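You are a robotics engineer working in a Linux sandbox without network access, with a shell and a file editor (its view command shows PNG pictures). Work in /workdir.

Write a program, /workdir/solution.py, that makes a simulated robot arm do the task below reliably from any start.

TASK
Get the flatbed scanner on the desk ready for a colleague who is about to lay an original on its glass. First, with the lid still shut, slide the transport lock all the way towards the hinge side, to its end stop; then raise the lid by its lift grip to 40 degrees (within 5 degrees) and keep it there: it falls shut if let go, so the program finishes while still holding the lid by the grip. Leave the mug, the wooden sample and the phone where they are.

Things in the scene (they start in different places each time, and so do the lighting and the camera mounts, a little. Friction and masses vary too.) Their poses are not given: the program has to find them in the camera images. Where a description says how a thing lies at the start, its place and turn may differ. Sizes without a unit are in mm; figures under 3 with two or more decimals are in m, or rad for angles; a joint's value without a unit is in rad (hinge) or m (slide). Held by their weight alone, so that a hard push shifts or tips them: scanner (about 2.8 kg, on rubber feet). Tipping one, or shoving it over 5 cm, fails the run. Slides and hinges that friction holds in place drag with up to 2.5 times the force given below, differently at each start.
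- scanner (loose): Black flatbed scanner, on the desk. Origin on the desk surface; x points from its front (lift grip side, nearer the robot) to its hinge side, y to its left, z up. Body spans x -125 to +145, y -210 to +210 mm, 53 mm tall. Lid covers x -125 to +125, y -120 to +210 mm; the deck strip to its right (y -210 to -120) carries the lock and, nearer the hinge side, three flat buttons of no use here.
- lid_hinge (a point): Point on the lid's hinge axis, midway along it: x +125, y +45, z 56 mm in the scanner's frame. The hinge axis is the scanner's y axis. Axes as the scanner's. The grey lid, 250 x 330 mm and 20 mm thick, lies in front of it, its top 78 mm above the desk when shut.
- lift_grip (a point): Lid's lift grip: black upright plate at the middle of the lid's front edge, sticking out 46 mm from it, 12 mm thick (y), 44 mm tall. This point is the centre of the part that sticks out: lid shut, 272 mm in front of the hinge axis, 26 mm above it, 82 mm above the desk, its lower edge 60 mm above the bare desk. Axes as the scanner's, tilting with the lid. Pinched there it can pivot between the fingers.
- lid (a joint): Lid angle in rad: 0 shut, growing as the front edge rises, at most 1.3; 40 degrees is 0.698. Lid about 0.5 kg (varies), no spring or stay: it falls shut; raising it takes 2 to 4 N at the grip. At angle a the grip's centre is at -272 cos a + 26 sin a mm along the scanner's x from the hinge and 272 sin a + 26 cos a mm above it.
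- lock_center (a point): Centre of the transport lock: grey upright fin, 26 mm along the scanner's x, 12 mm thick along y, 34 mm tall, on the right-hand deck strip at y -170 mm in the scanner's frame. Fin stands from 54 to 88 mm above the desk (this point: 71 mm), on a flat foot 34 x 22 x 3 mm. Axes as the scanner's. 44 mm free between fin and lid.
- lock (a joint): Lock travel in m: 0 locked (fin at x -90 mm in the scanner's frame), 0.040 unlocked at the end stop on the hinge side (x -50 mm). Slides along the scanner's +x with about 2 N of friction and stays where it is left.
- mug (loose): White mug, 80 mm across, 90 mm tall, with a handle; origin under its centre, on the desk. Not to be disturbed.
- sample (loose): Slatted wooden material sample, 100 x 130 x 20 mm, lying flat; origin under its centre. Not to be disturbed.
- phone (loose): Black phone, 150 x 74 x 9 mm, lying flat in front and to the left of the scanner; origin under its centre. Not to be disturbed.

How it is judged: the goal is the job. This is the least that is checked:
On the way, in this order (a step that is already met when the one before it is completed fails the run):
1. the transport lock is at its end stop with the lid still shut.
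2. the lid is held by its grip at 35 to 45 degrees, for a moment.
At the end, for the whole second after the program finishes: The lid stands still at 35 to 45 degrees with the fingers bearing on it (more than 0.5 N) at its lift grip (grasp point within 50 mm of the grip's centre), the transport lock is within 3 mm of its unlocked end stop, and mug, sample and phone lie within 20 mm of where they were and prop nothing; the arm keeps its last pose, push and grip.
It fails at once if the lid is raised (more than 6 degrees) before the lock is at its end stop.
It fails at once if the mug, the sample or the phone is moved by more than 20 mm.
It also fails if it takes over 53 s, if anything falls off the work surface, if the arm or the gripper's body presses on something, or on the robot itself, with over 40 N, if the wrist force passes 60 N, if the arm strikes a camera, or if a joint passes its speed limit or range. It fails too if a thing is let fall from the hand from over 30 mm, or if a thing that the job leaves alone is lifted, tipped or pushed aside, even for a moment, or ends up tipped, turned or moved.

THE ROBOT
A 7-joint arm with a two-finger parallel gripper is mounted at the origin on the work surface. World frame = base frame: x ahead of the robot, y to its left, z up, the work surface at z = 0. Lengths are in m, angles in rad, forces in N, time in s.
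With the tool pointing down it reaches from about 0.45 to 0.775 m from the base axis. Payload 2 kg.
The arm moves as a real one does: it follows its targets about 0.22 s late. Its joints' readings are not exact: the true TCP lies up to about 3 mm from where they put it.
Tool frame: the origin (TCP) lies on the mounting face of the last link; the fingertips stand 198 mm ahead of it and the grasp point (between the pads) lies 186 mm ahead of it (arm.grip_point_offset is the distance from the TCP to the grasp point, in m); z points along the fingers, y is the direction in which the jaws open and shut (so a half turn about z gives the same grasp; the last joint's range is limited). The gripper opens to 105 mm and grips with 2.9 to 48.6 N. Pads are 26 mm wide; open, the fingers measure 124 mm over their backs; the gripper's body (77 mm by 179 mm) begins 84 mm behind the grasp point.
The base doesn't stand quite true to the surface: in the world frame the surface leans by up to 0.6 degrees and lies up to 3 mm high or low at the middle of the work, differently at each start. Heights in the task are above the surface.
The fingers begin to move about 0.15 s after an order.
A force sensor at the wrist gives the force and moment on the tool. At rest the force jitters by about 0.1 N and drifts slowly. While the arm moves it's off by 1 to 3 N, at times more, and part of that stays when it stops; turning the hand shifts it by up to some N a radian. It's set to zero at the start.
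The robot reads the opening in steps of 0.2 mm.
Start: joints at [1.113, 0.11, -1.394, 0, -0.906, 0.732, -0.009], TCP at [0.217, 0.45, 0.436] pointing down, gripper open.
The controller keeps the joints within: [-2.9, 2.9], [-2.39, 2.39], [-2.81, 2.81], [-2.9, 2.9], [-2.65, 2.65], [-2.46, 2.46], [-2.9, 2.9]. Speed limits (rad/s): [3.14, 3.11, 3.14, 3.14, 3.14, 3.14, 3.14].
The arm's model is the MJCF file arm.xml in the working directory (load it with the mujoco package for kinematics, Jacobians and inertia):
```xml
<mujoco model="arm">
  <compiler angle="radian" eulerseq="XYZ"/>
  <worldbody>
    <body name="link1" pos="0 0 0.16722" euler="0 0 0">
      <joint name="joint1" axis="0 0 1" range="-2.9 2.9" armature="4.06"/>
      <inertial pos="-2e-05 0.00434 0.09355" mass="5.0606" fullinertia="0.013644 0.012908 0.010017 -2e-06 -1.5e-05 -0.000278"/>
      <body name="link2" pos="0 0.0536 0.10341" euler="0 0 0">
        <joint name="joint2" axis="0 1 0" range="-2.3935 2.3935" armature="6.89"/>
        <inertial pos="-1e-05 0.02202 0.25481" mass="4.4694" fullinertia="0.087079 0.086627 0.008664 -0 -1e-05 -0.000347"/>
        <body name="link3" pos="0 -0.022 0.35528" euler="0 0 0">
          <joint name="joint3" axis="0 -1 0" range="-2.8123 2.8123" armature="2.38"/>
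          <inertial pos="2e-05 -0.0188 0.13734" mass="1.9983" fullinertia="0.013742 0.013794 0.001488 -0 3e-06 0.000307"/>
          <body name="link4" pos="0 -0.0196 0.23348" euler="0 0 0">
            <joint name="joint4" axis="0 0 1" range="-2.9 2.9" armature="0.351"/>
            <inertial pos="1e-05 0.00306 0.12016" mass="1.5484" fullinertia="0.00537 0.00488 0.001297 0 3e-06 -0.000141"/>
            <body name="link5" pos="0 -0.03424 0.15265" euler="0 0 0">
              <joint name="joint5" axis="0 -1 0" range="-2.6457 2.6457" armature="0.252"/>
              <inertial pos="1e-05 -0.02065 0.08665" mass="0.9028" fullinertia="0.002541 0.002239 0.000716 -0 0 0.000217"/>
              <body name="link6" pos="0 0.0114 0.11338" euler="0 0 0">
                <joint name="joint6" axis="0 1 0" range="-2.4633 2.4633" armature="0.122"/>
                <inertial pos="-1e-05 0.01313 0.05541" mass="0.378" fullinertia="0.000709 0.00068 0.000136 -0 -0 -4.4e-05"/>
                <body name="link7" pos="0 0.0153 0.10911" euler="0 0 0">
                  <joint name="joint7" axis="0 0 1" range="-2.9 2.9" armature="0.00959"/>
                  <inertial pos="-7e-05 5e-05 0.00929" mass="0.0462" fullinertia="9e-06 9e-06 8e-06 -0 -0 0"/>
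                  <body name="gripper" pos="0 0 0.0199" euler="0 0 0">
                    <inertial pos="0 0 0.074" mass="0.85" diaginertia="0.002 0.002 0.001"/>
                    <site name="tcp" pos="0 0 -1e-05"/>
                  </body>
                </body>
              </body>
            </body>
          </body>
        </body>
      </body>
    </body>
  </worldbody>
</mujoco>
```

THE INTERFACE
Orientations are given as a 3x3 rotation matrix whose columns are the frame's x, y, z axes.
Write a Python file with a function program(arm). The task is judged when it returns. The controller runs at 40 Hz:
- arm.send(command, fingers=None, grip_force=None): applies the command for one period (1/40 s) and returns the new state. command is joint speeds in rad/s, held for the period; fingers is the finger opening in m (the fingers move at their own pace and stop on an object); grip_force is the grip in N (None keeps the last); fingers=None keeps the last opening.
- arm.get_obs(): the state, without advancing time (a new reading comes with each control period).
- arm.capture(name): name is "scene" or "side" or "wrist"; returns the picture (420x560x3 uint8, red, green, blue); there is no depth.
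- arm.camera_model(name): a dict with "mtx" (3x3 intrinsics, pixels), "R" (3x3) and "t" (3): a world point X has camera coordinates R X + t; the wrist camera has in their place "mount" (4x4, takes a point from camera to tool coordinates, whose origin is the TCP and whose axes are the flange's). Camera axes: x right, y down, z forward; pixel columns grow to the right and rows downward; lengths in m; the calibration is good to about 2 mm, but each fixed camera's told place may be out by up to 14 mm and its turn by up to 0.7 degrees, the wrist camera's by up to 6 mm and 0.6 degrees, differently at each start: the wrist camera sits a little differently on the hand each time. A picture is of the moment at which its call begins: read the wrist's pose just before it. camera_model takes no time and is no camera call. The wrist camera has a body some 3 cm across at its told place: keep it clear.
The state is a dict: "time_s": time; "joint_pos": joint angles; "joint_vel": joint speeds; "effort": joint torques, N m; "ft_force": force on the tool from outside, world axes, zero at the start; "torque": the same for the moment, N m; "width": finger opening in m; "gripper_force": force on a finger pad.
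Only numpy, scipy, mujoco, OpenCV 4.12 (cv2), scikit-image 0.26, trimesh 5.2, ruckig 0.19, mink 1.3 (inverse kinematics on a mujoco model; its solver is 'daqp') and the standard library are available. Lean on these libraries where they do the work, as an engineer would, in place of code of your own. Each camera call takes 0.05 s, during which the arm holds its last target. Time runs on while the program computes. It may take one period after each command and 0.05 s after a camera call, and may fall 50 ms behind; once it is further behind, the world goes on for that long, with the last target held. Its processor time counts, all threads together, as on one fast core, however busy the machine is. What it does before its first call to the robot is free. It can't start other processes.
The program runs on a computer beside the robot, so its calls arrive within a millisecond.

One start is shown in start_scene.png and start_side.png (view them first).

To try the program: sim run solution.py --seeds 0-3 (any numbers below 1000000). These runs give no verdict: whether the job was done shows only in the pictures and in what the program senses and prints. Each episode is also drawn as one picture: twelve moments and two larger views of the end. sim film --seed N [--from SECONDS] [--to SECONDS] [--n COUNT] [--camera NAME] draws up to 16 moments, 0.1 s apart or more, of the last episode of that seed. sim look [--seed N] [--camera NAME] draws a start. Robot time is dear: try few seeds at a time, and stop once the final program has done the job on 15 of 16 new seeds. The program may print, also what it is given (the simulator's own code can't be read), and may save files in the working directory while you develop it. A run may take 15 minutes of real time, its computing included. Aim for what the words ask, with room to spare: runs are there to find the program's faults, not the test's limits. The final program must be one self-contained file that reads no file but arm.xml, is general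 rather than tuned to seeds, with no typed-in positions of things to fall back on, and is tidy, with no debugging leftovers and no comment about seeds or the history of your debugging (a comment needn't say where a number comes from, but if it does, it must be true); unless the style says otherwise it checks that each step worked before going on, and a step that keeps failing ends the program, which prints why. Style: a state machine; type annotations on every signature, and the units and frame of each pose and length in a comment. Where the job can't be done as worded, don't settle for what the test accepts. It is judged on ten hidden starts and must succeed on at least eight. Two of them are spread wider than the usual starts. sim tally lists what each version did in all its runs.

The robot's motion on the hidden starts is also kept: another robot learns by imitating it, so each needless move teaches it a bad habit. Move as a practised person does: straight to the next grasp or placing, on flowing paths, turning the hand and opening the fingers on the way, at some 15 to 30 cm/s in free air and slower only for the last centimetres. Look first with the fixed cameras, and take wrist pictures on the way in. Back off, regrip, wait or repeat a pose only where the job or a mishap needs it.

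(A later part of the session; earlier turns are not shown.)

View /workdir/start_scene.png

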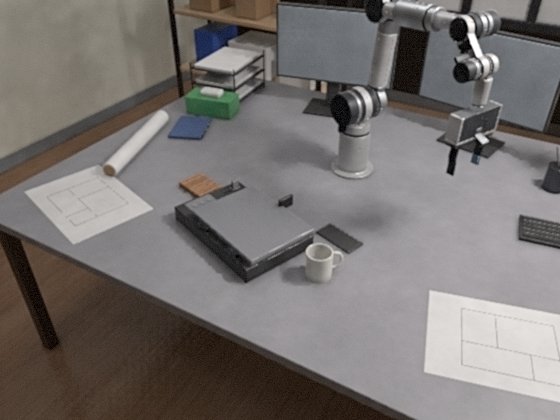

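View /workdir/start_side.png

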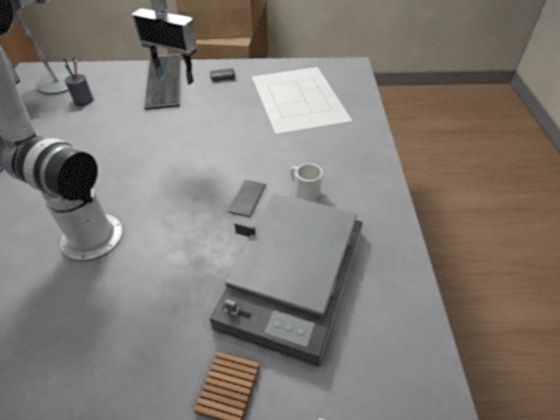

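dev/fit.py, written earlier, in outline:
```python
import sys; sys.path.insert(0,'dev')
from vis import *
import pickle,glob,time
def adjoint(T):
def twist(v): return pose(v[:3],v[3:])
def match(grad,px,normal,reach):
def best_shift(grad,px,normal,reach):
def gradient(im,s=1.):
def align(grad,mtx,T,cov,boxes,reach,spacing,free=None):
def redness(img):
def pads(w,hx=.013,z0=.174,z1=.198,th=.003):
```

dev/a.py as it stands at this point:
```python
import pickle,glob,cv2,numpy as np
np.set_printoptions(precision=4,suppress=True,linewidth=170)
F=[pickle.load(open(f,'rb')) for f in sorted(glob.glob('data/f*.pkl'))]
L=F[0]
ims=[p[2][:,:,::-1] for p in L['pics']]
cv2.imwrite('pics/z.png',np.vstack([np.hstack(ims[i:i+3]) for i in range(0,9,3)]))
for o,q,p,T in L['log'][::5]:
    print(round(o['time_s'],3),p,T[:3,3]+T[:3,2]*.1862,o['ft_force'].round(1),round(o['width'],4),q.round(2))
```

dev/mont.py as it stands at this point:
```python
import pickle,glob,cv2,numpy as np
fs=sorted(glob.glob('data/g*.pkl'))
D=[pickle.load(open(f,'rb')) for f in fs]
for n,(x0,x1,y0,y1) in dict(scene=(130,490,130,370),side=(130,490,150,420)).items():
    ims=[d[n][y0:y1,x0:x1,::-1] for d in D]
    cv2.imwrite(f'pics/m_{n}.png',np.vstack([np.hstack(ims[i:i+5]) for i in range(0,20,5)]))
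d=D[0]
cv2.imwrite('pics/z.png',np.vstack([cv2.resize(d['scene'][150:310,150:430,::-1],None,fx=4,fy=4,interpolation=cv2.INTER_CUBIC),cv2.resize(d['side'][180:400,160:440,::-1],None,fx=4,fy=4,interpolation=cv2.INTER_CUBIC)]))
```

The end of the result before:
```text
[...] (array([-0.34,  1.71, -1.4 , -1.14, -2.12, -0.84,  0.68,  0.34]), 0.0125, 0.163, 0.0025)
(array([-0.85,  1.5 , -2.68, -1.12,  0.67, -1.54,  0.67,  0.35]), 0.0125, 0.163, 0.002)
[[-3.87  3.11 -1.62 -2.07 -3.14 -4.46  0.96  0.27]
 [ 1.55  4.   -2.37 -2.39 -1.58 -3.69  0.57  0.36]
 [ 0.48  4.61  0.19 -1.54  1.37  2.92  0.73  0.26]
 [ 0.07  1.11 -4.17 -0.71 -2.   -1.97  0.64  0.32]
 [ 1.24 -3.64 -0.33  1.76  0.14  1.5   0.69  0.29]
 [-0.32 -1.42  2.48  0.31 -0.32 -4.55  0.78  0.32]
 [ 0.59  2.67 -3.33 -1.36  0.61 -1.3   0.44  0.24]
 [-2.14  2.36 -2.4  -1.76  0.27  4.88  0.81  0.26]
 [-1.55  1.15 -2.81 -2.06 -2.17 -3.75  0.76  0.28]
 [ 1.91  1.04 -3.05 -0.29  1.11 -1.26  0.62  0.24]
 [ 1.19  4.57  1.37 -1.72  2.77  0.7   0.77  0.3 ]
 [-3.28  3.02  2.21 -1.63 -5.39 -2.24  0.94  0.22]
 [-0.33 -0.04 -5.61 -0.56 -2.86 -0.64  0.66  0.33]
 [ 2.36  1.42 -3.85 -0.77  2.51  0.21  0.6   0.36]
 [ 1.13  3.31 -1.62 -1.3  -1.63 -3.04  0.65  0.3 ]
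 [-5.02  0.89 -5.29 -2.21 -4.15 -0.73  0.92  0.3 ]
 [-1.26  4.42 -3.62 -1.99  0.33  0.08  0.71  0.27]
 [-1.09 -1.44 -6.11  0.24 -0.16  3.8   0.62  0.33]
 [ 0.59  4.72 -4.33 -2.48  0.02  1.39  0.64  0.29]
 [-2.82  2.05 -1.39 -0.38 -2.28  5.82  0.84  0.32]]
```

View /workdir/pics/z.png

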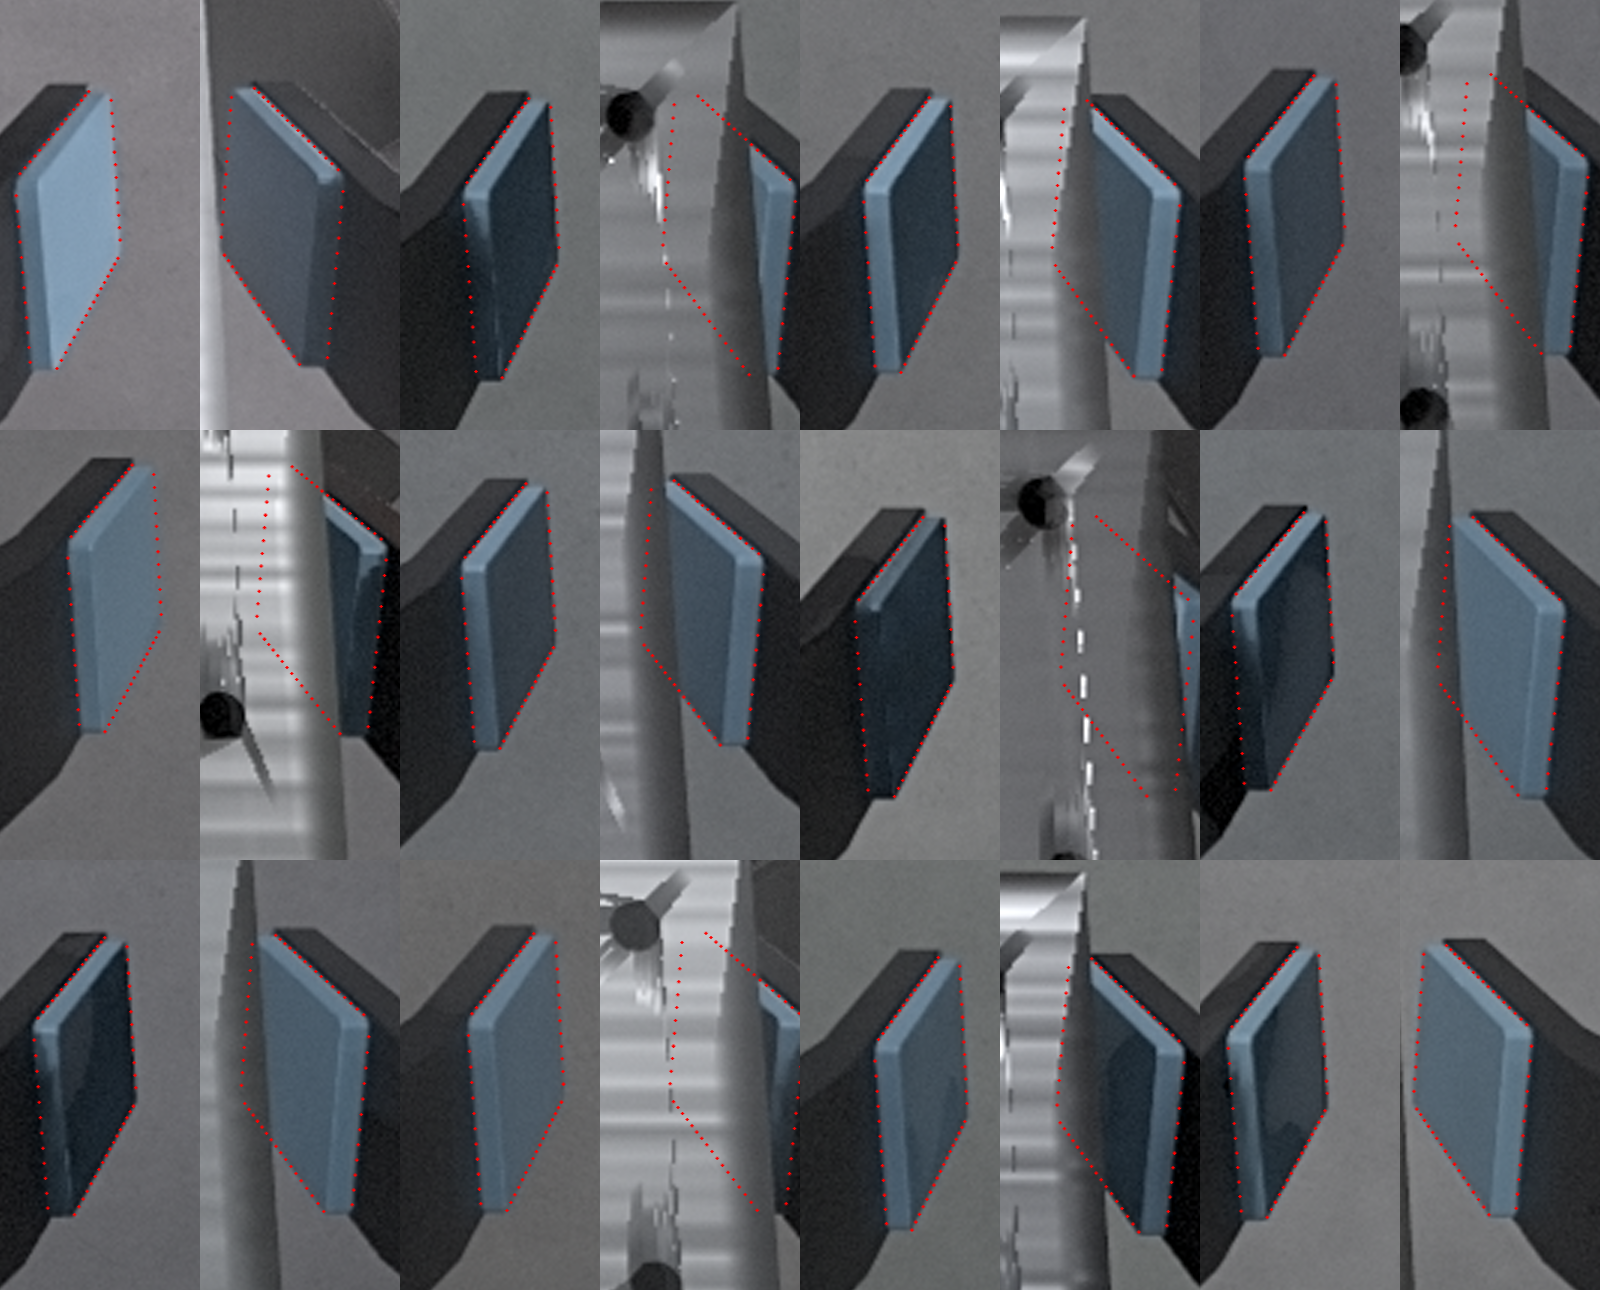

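```bash
cd /workdir; cat > dev/est.py <<'E'
import sys; sys.path.insert(0,'dev')
from fit import *
from scipy.linalg import block_diag
class Est:
    def __init__(s,S,models):
        s.S=S; s.mtx={n:m['mtx'] for n,m in models.items()}
        s.C={n:np.linalg.inv(m['mount']) if 'mount' in m else ext(m) for n,m in models.items()}
        s.blk={'scene':slice(6,12),'side':slice(12,18),'wrist':slice(18,24)}
        s.P=np.diag(np.r_[.03,.03,.003,.006,.006,.08,([.008]*3+[.007]*3)*2,[.0035]*3+[.006]*3]**2)
        s.Q=np.diag([.0005]*3+[.001]*3)**2
    def update(s,n,grad,T,A,boxes,reach,spacing,free=None):
        A[:,s.blk[n]]=np.eye(6); cov=A@s.P@A.T+s.Q
        x,info,sup,N,rms=align(grad,s.mtx[n],T,cov,boxes,reach,spacing,free)
        K=s.P@A.T@np.linalg.inv(cov); dx=K@x
        s.P=s.P-K@(cov-np.linalg.inv(np.linalg.inv(cov)+info))@K.T
        s.S=s.S@twist(dx[:6])
        for m,b in s.blk.items(): s.C[m]=twist(dx[b])@s.C[m]
        return twist(x)@T,sup,N,rms
    def see(s,n,img,tool=np.eye(4),reach=10,free=None):
        T=s.C[n]@np.linalg.inv(tool)@s.S; A=np.zeros((6,24)); A[:,:6]=adjoint(T)
        return s.update(n,gradient(shade(img)),T,A,scanner_boxes(),reach,.008,free)
free=lambda px:(px[:,1]<150)|((px[:,1]<215)&((px[:,0]<190)|(px[:,0]>490)))
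if __name__=='__main__':
  out=[]
  for f in sorted(glob.glob('data/f*.pkl')):
    L=pickle.load(open(f,'rb')); r=L['coarse']
    E=Est(pose((r[0],r[1],0),(0,0,r[2])),{n:L[n+'_m'] for n in('scene','side','wrist')})
    def rep(tag,res): print(tag,np.array(res[1:]),apply(E.S,np.array([[-.09,-.17,.071],[-.147,.045,.082]])).ravel()*1000,np.degrees(Rotation.from_matrix(E.S[:3,:3]).as_euler('xyz')),np.sqrt(np.diag(E.P))[:6]*1000)
    rep('pad',E.update('wrist',gradient(redness(L['wrist'])),E.C['wrist'],np.zeros((6,24)),pads(L['obs']['width'],.0125,.163,.197,.0025),26,.001))
    for n in('side','scene'):
        res=E.see(n,L[n]);rep(n,res)
        out.append(draw(L[n],scanner_boxes(),res[0],E.mtx[n],3)[400:1000,450:1450])
    for i,(T,o,img) in enumerate(L['pics']):
        if i<3: continue
        t=time.process_time();res=E.see('wrist',img,T,20,free);rep(f'w{i} {time.process_time()-t:.3f}',res)
        if i in(4,5,6,8): out.append(draw(img,scanner_boxes(),res[0],E.mtx['wrist'],3,.004)[:750])
  cv2.imwrite('pics/z.png',np.vstack([np.hstack(out[i:i+2]) for i in (0,6,12)]))
  cv2.imwrite('pics/z2.png',np.vstack([out[i] for i in (3,4,8)]))
E
OMP_NUM_THREADS=1 python dev/est.py
```

View /workdir/pics/z.png

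View /workdir/pics/z2.png

```text
pad [  0.64 236.     0.3 ] [ 471.85 -151.79   71.    453.05   69.84   82.  ] [  0.   0. -10.] [30. 30.  3.  6.  6. 80.]
side [  0.53 350.     0.52] [ 467.1  -136.34   69.26  452.18   85.59   80.25] [ -0.   0. -11.] [10.5   9.39  2.88  5.62  5.65  8.56]
scene [  0.56 354.     0.57] [ 457.75 -145.26   68.03  442.45   76.63   79.18] [  0.06  -0.07 -10.91] [7.73 7.36 2.81 5.06 5.26 6.27]
w3 0.012 [ 0.71 82.    0.73] [ 460.05 -147.68   64.09  444.59   74.2    75.19] [  0.08  -0.21 -10.87] [1.53 1.4  1.7  4.74 4.94 3.56]
w4 0.012 [ 0.54 70.    0.63] [ 459.77 -147.77   64.03  444.35   74.09   75.77] [  0.26  -0.23 -10.89] [1.32 1.23 1.32 4.28 4.69 3.49]
w5 0.011 [ 0.55 49.    0.75] [ 459.94 -148.11   64.03  444.48   73.73   76.06] [  0.33  -0.21 -10.88] [1.26 1.12 1.13 4.09 4.63 3.36]
w6 0.010 [ 0.34 32.    0.54] [ 459.27 -147.57   63.62  444.21   74.28   75.85] [  0.37  -0.18 -10.98] [1.22 1.01 1.12 4.04 4.62 3.19]
w7 0.011 [ 0.41 51.    0.84] [ 456.38 -146.17   62.73  442.44   75.73   75.39] [  0.46  -0.08 -11.26] [1.09 0.88 1.07 3.96 4.54 2.83]
w8 0.011 [ 0.49 53.    0.79] [ 456.46 -146.29   62.57  442.57   75.6    75.52] [  0.54  -0.06 -11.28] [1.06 0.88 1.06 3.85 4.5  2.81]
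pad [  0.96 236.     0.26] [515.16 -42.2   71.   439.64 167.02  82.  ] [0. 0. 5.] [30. 30.  3.  6.  6. 80.]
side [  0.68 359.     0.59] [516.78 -30.3   69.44 430.27 174.61  80.56] [0.03 0.01 8.04] [10.92  9.69  2.89  5.68  5.62  8.46]
scene [  0.64 306.     0.52] [511.47 -34.54  68.02 423.33 169.64  79.69] [0.17 0.04 8.5 ] [7.6  7.73 2.81 5.13 5.11 6.27]
w3 0.011 [ 0.59 66.    0.52] [524.53 -36.01  67.19 436.16 168.06  79.12] [0.25 0.   8.56] [1.63 1.38 1.84 4.76 4.86 4.36]
w4 0.011 [ 0.61 71.    0.45] [524.9  -36.33  66.63 436.46 167.69  78.84] [0.31 0.03 8.58] [1.36 1.12 1.38 4.32 4.7  3.67]
w5 0.012 [ 0.82 49.    0.42] [524.9  -36.35  66.48 436.42 167.65  78.72] [0.32 0.03 8.6 ] [1.25 1.01 1.23 4.08 4.61 3.35]
w6 0.011 [ 0.44 52.    0.36] [524.93 -36.32  66.47 436.43 167.67  78.74] [0.33 0.04 8.6 ] [1.24 0.92 1.19 3.99 4.58 3.25]
w7 0.011 [ 0.59 39.    0.25] [524.91 -36.25  66.69 436.33 167.71  78.92] [0.32 0.02 8.63] [1.23 0.84 1.14 3.9  4.54 3.17]
w8 0.011 [ 0.64 69.    0.53] [524.92 -36.27  66.56 436.31 167.67  78.74] [0.31 0.02 8.63] [1.17 0.83 1.07 3.73 4.44 3.05]
pad [  0.73 236.     0.26] [ 459.07 -155.91   71.    459.66   66.51   82.  ] [  0.   0. -15.] [30. 30.  3.  6.  6. 80.]
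side [  0.38 360.     0.69] [ 456.16 -163.54   70.62  451.81   58.84   81.79] [  0.06  -0.07 -13.73] [10.53 10.08  2.91  5.76  5.64  8.48]
scene [  0.6  355.     0.71] [ 445.14 -167.4    69.    438.24   54.86   81.24] [  0.33   0.01 -13.07] [7.81 7.71 2.85 5.16 5.25 6.32]
w3 0.009 [ 0.55 76.    0.41] [ 458.09 -170.14   68.82  449.2    52.06   80.88] [  0.31  -0.09 -12.56] [1.62 1.68 2.83 4.94 5.03 3.49]
w4 0.009 [ 0.12 73.    0.95] [ 456.79 -171.29   72.48  448.15   50.96   83.72] [  0.07  -0.04 -12.63] [1.51 1.51 2.19 4.6  4.97 3.38]
w5 0.009 [ 0.23 57.    0.78] [ 455.92 -172.3    72.67  447.43   49.97   83.6 ] [ -0.    -0.06 -12.67] [1.45 1.36 2.18 4.52 4.95 3.31]
w6 0.008 [ 0.77 30.    0.59] [ 454.01 -172.55   71.29  446.16   49.74   82.22] [  0.01  -0.09 -12.83] [1.26 1.17 2.09 4.47 4.93 2.9 ]
w7 0.008 [ 0.7  47.    0.65] [ 453.54 -173.3    70.38  445.8    48.99   81.31] [  0.01  -0.1  -12.86] [1.09 0.92 1.73 4.41 4.91 2.82]
w8 0.009 [ 0.16 64.    0.77] [ 453.54 -173.41   70.22  445.77   48.88   81.25] [  0.03  -0.08 -12.85] [1.08 0.91 1.72 4.38 4.88 2.8 ]
```

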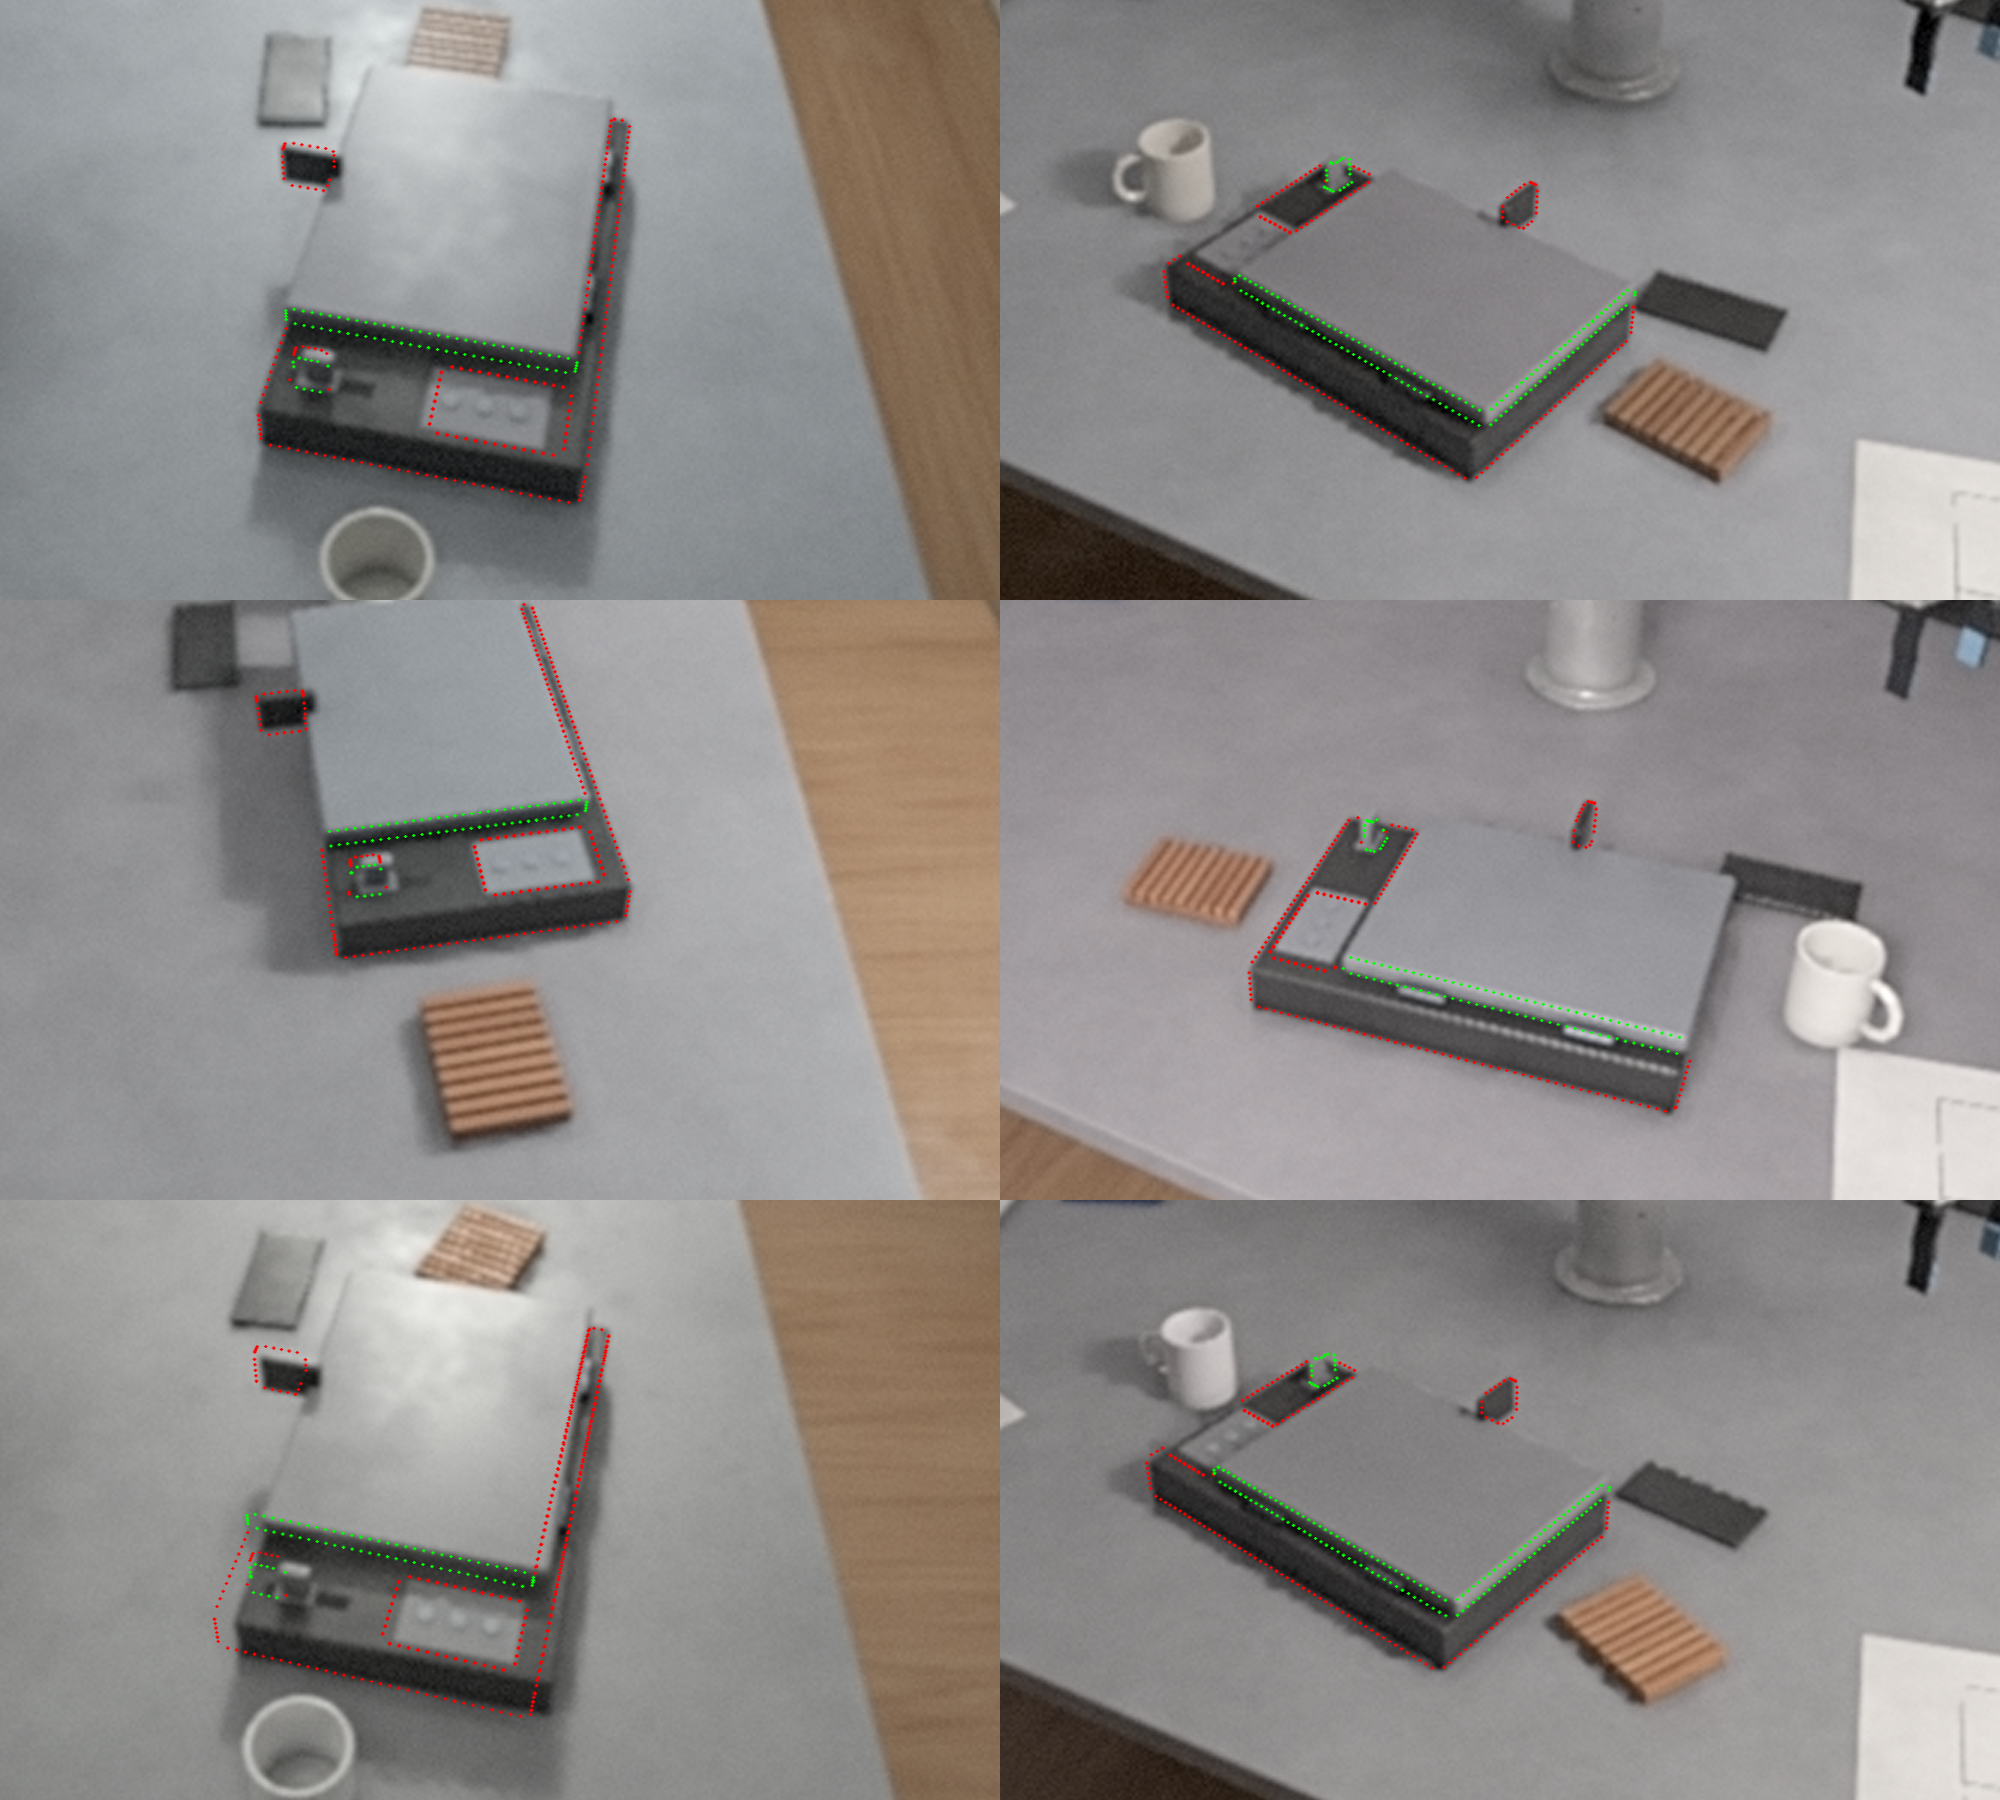

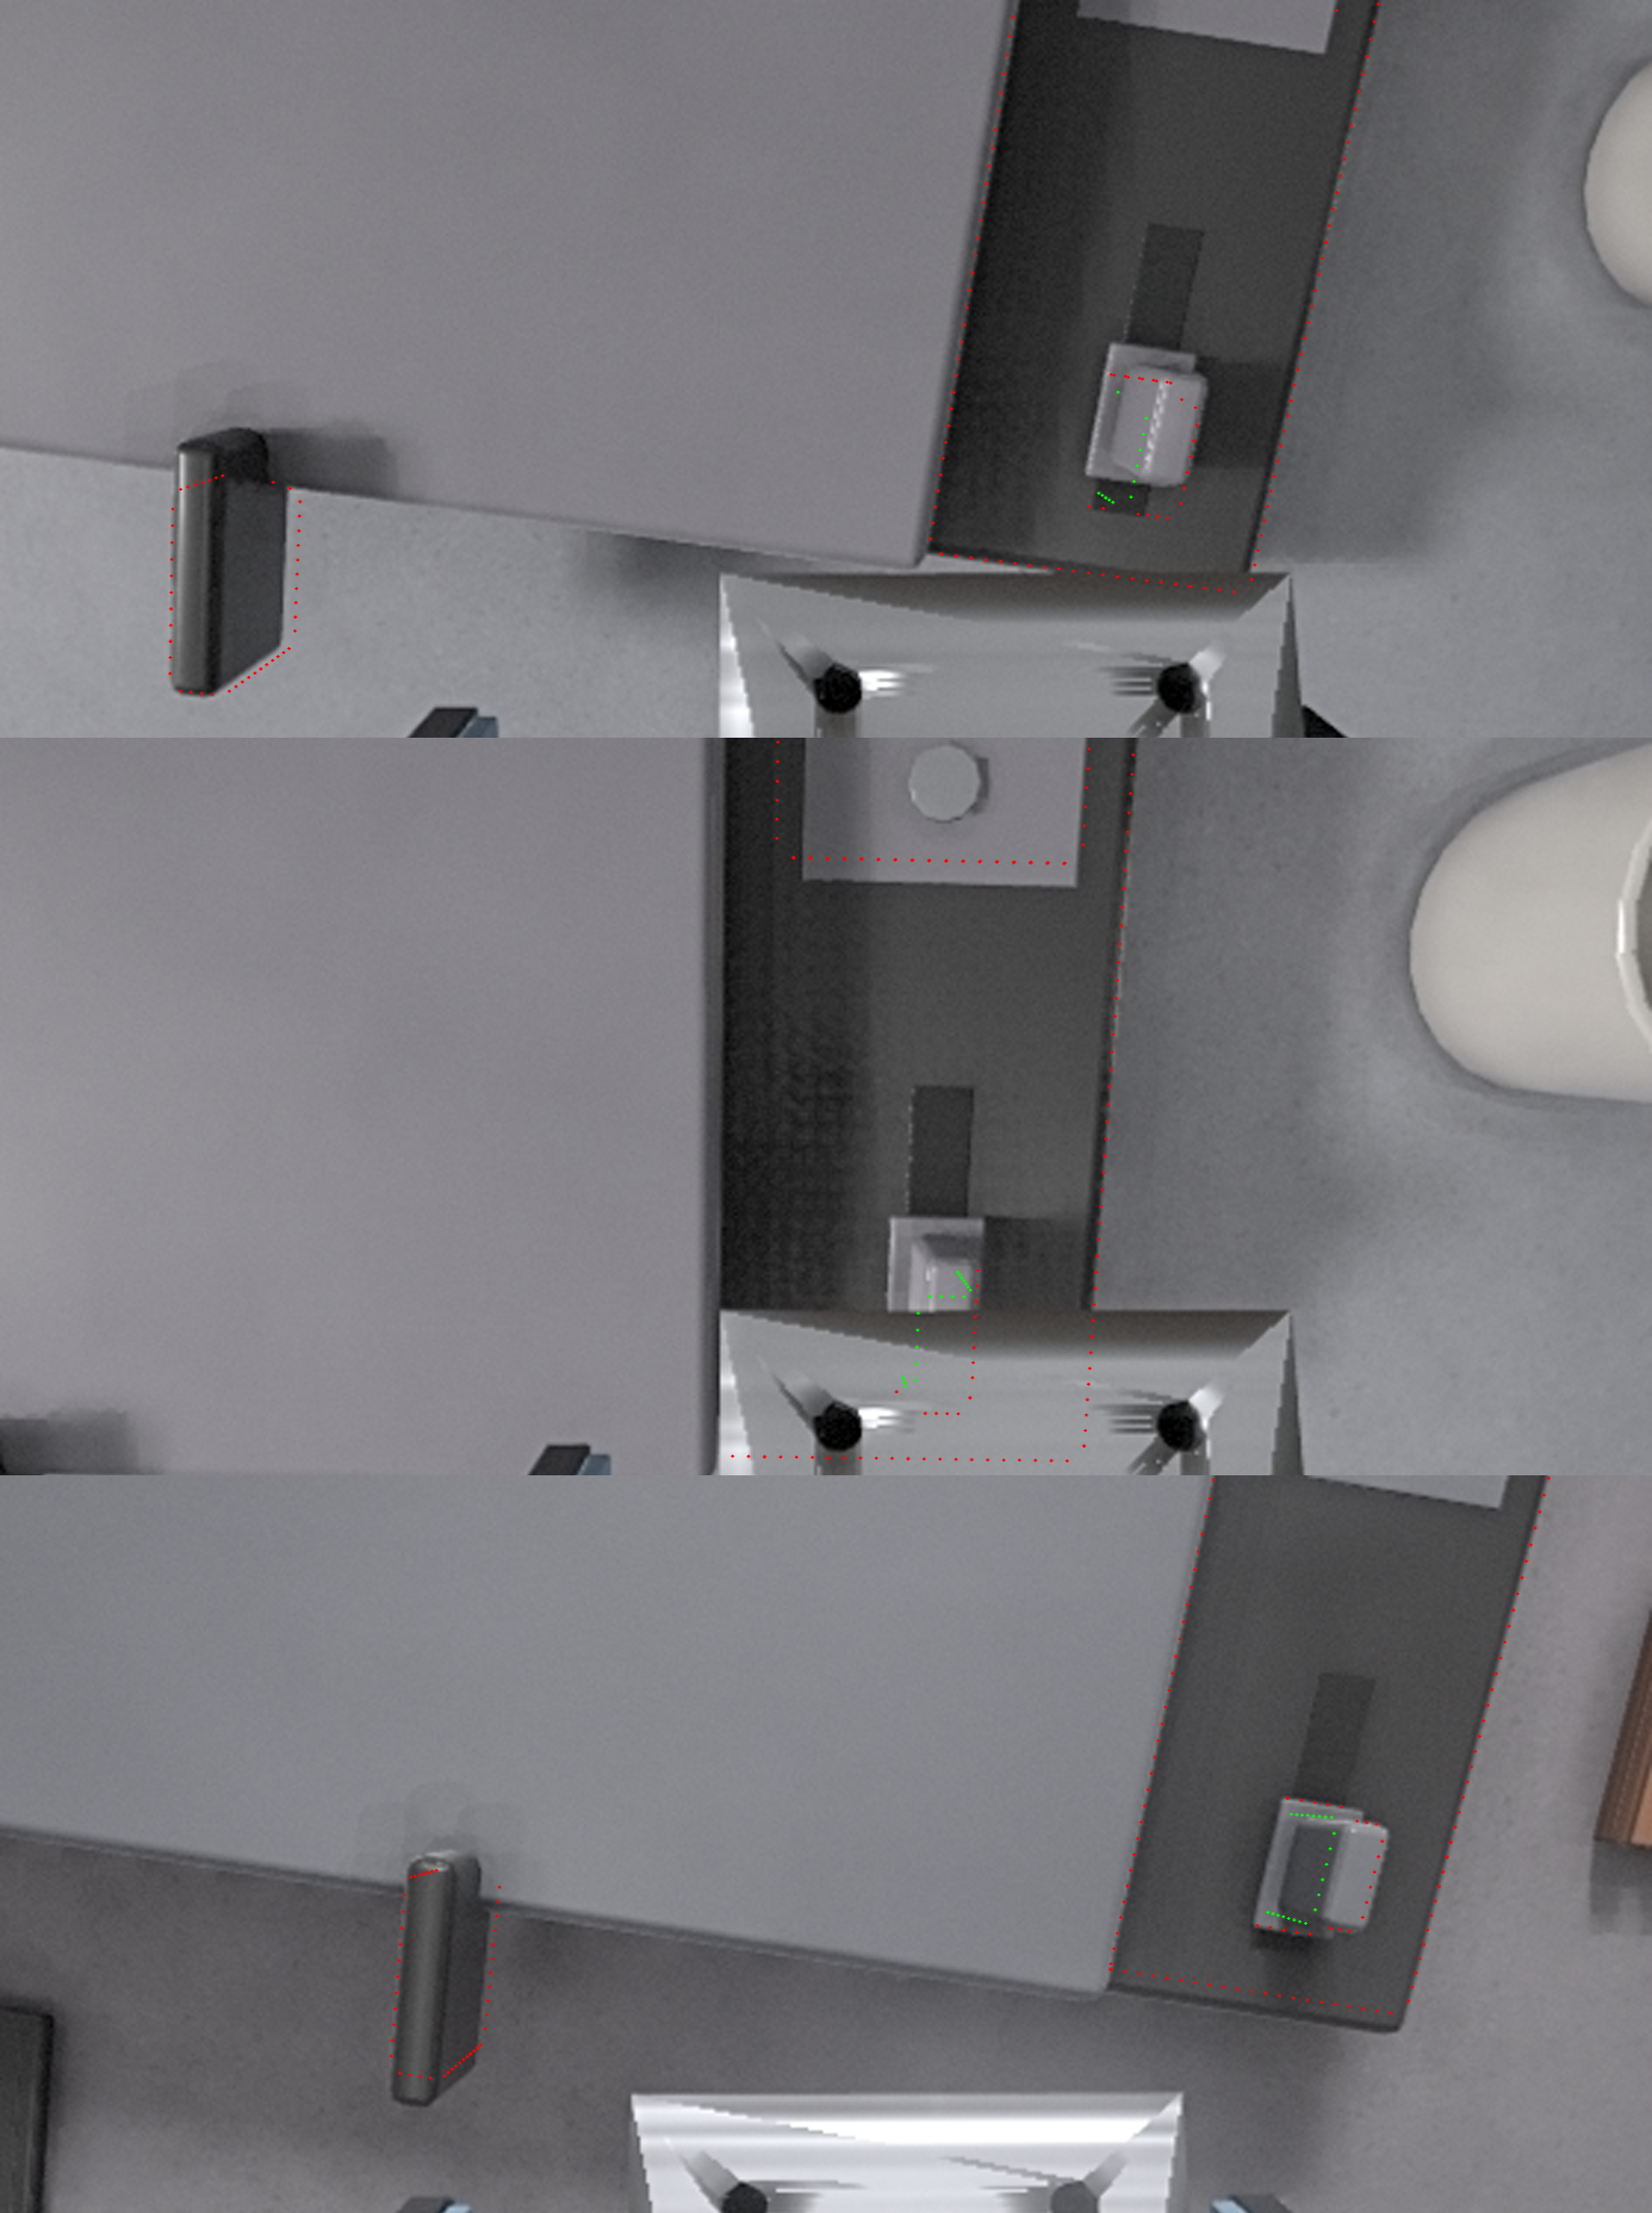

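```bash
cd /workdir; cat > dev/rect.py <<'E'
import sys; sys.path.insert(0,'dev')
import est; from est import *
def boxes():
    return [Box((-.125,-.21,.004),(.145,.21,.053),DARK),
            Box((.01,-.198,.053),(.11,-.138,.0535),LIGHT),
            Box((-.125,-.12,.058),(.125,.21,.078),LIGHT),
            Box((-.170,.040,.061),(-.116,.050,.103),DARK)]
est.scanner_boxes=boxes; est.shade=lambda im:cv2.cvtColor(im,cv2.COLOR_RGB2GRAY).astype(np.float32)/100
def rect(img,T,mtx,z,x0,x1,y0,y1,s=4000):
    X,Y=np.meshgrid(np.arange(x0,x1,1/s),np.arange(y1,y0,-1/s))
    o=sample(img[:,:,::-1].copy(),project(mtx,apply(T,np.dstack([X,Y,X*0+z])))); o=np.clip(o*1.6,0,255).astype(np.uint8)
    for x in np.arange(np.ceil(x0*100),x1*100):
        u=int(round((x/100-x0)*s)); o[::6,u]=(0,0,255); 
        if x%2==0: cv2.putText(o,str(int(x*10)),(u,10),0,.4,(0,255,255))
    for y in np.arange(np.ceil(y0*100)+1,y1*100):
        v=int(round((y1-y/100)*s)); o[v,::6]=(0,0,255); cv2.putText(o,str(int(y*10)),(0,v),0,.4,(0,255,255))
    return o
out=[]
for f in sorted(glob.glob('data/f*.pkl')):
    L=pickle.load(open(f,'rb')); r=L['coarse']
    E=Est(pose((r[0],r[1],0),(0,0,r[2])),{n:L[n+'_m'] for n in('scene','side','wrist')})
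    def rep(tag,res): print(tag,np.array(res[1:]),apply(E.S,np.array([[-.09,-.17,.071],[-.147,.045,.082]])).ravel()*1000,np.degrees(Rotation.from_matrix(E.S[:3,:3]).as_euler('xyz')))
    rep('pad',E.update('wrist',gradient(redness(L['wrist'])),E.C['wrist'],np.zeros((6,24)),pads(L['obs']['width'],.0125,.163,.197,.0025),26,.001))
    a=[]
    for n in('scene','side'):
        res=E.see(n,L[n]);rep(n,res)
    a.append(rect(L[n],res[0],E.mtx[n],.053,-.135,.155,-.22,-.11,3000))
    for i,(T,o,img) in enumerate(L['pics']):
        if i<2: continue
        res=E.see('wrist',img,T,20,lambda px:(px[:,1]<185)|((px[:,1]<225)&(px[:,0]<200)));rep(f'w{i}',res)
        if i in(5,6): a.append(rect(img,res[0],E.mtx['wrist'],.053,-.135,.045,-.22,-.11,3000))
    out.append(np.hstack(a))
cv2.imwrite('pics/z.png',np.vstack(out))
E
OMP_NUM_THREADS=1 python dev/rect.py
```

View /workdir/pics/z.png

```text
pad [  0.64 236.     0.3 ] [ 471.85 -151.79   71.    453.05   69.84   82.  ] [  0.   0. -10.]
scene [  0.7  359.     0.41] [ 454.05 -155.87   70.16  439.35   66.07   81.21] [  0.02  -0.02 -11.06]
side [  0.67 320.     0.52] [ 457.85 -147.42   68.56  443.09   74.51   79.7 ] [  0.07  -0.13 -11.05]
w2 [  0.78 109.     0.59] [ 457.99 -145.87   69.42  443.89   76.09   80.83] [  0.13  -0.08 -11.22]
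w3 [ 0.69 78.    0.41] [ 458.58 -147.3    66.18  444.33   74.64   77.85] [  0.22  -0.16 -11.18]
w4 [ 0.85 74.    0.52] [ 459.22 -147.54   65.42  444.52   74.33   77.67] [  0.39  -0.2  -11.08]
w5 [ 0.82 66.    0.56] [ 459.3  -147.82   65.38  444.61   74.04   77.9 ] [  0.45  -0.19 -11.08]
w6 [ 0.93 41.    0.52] [ 459.26 -147.7    65.31  444.6    74.16   77.89] [  0.47  -0.2  -11.08]
w7 [ 0.78 73.    0.57] [ 459.18 -147.63   65.44  444.53   74.23   77.95] [  0.46  -0.22 -11.09]
w8 [ 0.82 56.    0.59] [ 459.19 -147.8    65.31  444.54   74.05   78.07] [  0.53  -0.22 -11.09]
pad [  0.96 236.     0.26] [515.16 -42.2   71.   439.64 167.02  82.  ] [0. 0. 5.]
scene [  0.72 315.     0.55] [525.74 -37.64  70.42 434.41 165.16  81.65] [ 0.07 -0.05  9.39]
side [  0.81 319.     0.67] [521.58 -35.37  69.21 431.56 167.98  80.94] [0.18 0.06 9.03]
w2 [ 0.49 63.    0.6 ] [513.63 -37.16  69.44 423.6  166.2   81.05] [0.13 0.11 9.04]
w3 [ 0.79 38.    0.4 ] [513.62 -37.39  68.57 423.66 166.01  80.15] [0.13 0.08 9.01]
w4 [ 0.74 74.    0.66] [518.17 -37.11  69.52 426.71 165.62  80.95] [0.09 0.11 9.44]
w5 [ 0.87 55.    0.6 ] [518.96 -37.58  69.54 427.44 165.12  80.98] [0.09 0.11 9.46]
w6 [ 0.75 65.    0.61] [519.02 -37.96  69.41 427.6  164.79  80.8 ] [0.07 0.11 9.43]
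w7 [ 0.68 59.    0.64] [519.03 -38.08  69.41 427.66 164.69  80.8 ] [0.08 0.1  9.41]
w8 [ 0.9  50.    0.53] [519.12 -38.17  69.22 427.78 164.6   80.73] [0.11 0.11 9.4 ]
pad [  0.73 236.     0.26] [ 459.07 -155.91   71.    459.66   66.51   82.  ] [  0.   0. -15.]
scene [  0.73 336.     0.5 ] [ 442.74 -177.86   69.24  431.55   44.23   81.27] [  0.26   0.07 -11.96]
side [  0.62 361.     0.59] [ 456.98 -173.31   68.15  444.25   48.69   80.36] [  0.33  -0.04 -11.57]
w2 [  0.79 109.     0.73] [ 459.31 -179.25   69.72  447.79   42.8    82.19] [  0.39   0.   -11.88]
w3 [  0.52 140.     0.66] [ 458.9  -179.88   69.36  447.75   42.2    81.66] [  0.36  -0.04 -11.98]
w4 [ 0.66 61.    0.41] [ 459.72 -179.83   68.08  448.21   42.19   81.13] [  0.57  -0.09 -11.89]
w5 [ 0.81 58.    0.66] [ 460.01 -180.09   67.2   448.42   41.9    80.58] [  0.66  -0.1  -11.87]
w6 [ 0.83 47.    0.6 ] [ 459.86 -180.12   66.75  448.38   41.86   80.42] [  0.73  -0.08 -11.9 ]
w7 [ 0.71 59.    0.61] [ 459.65 -179.74   66.44  448.2    42.23   80.41] [  0.8   -0.04 -11.91]
w8 [ 0.78 51.    0.55] [ 459.79 -179.81   66.32  448.36   42.15   80.45] [  0.85  -0.05 -11.92]
```

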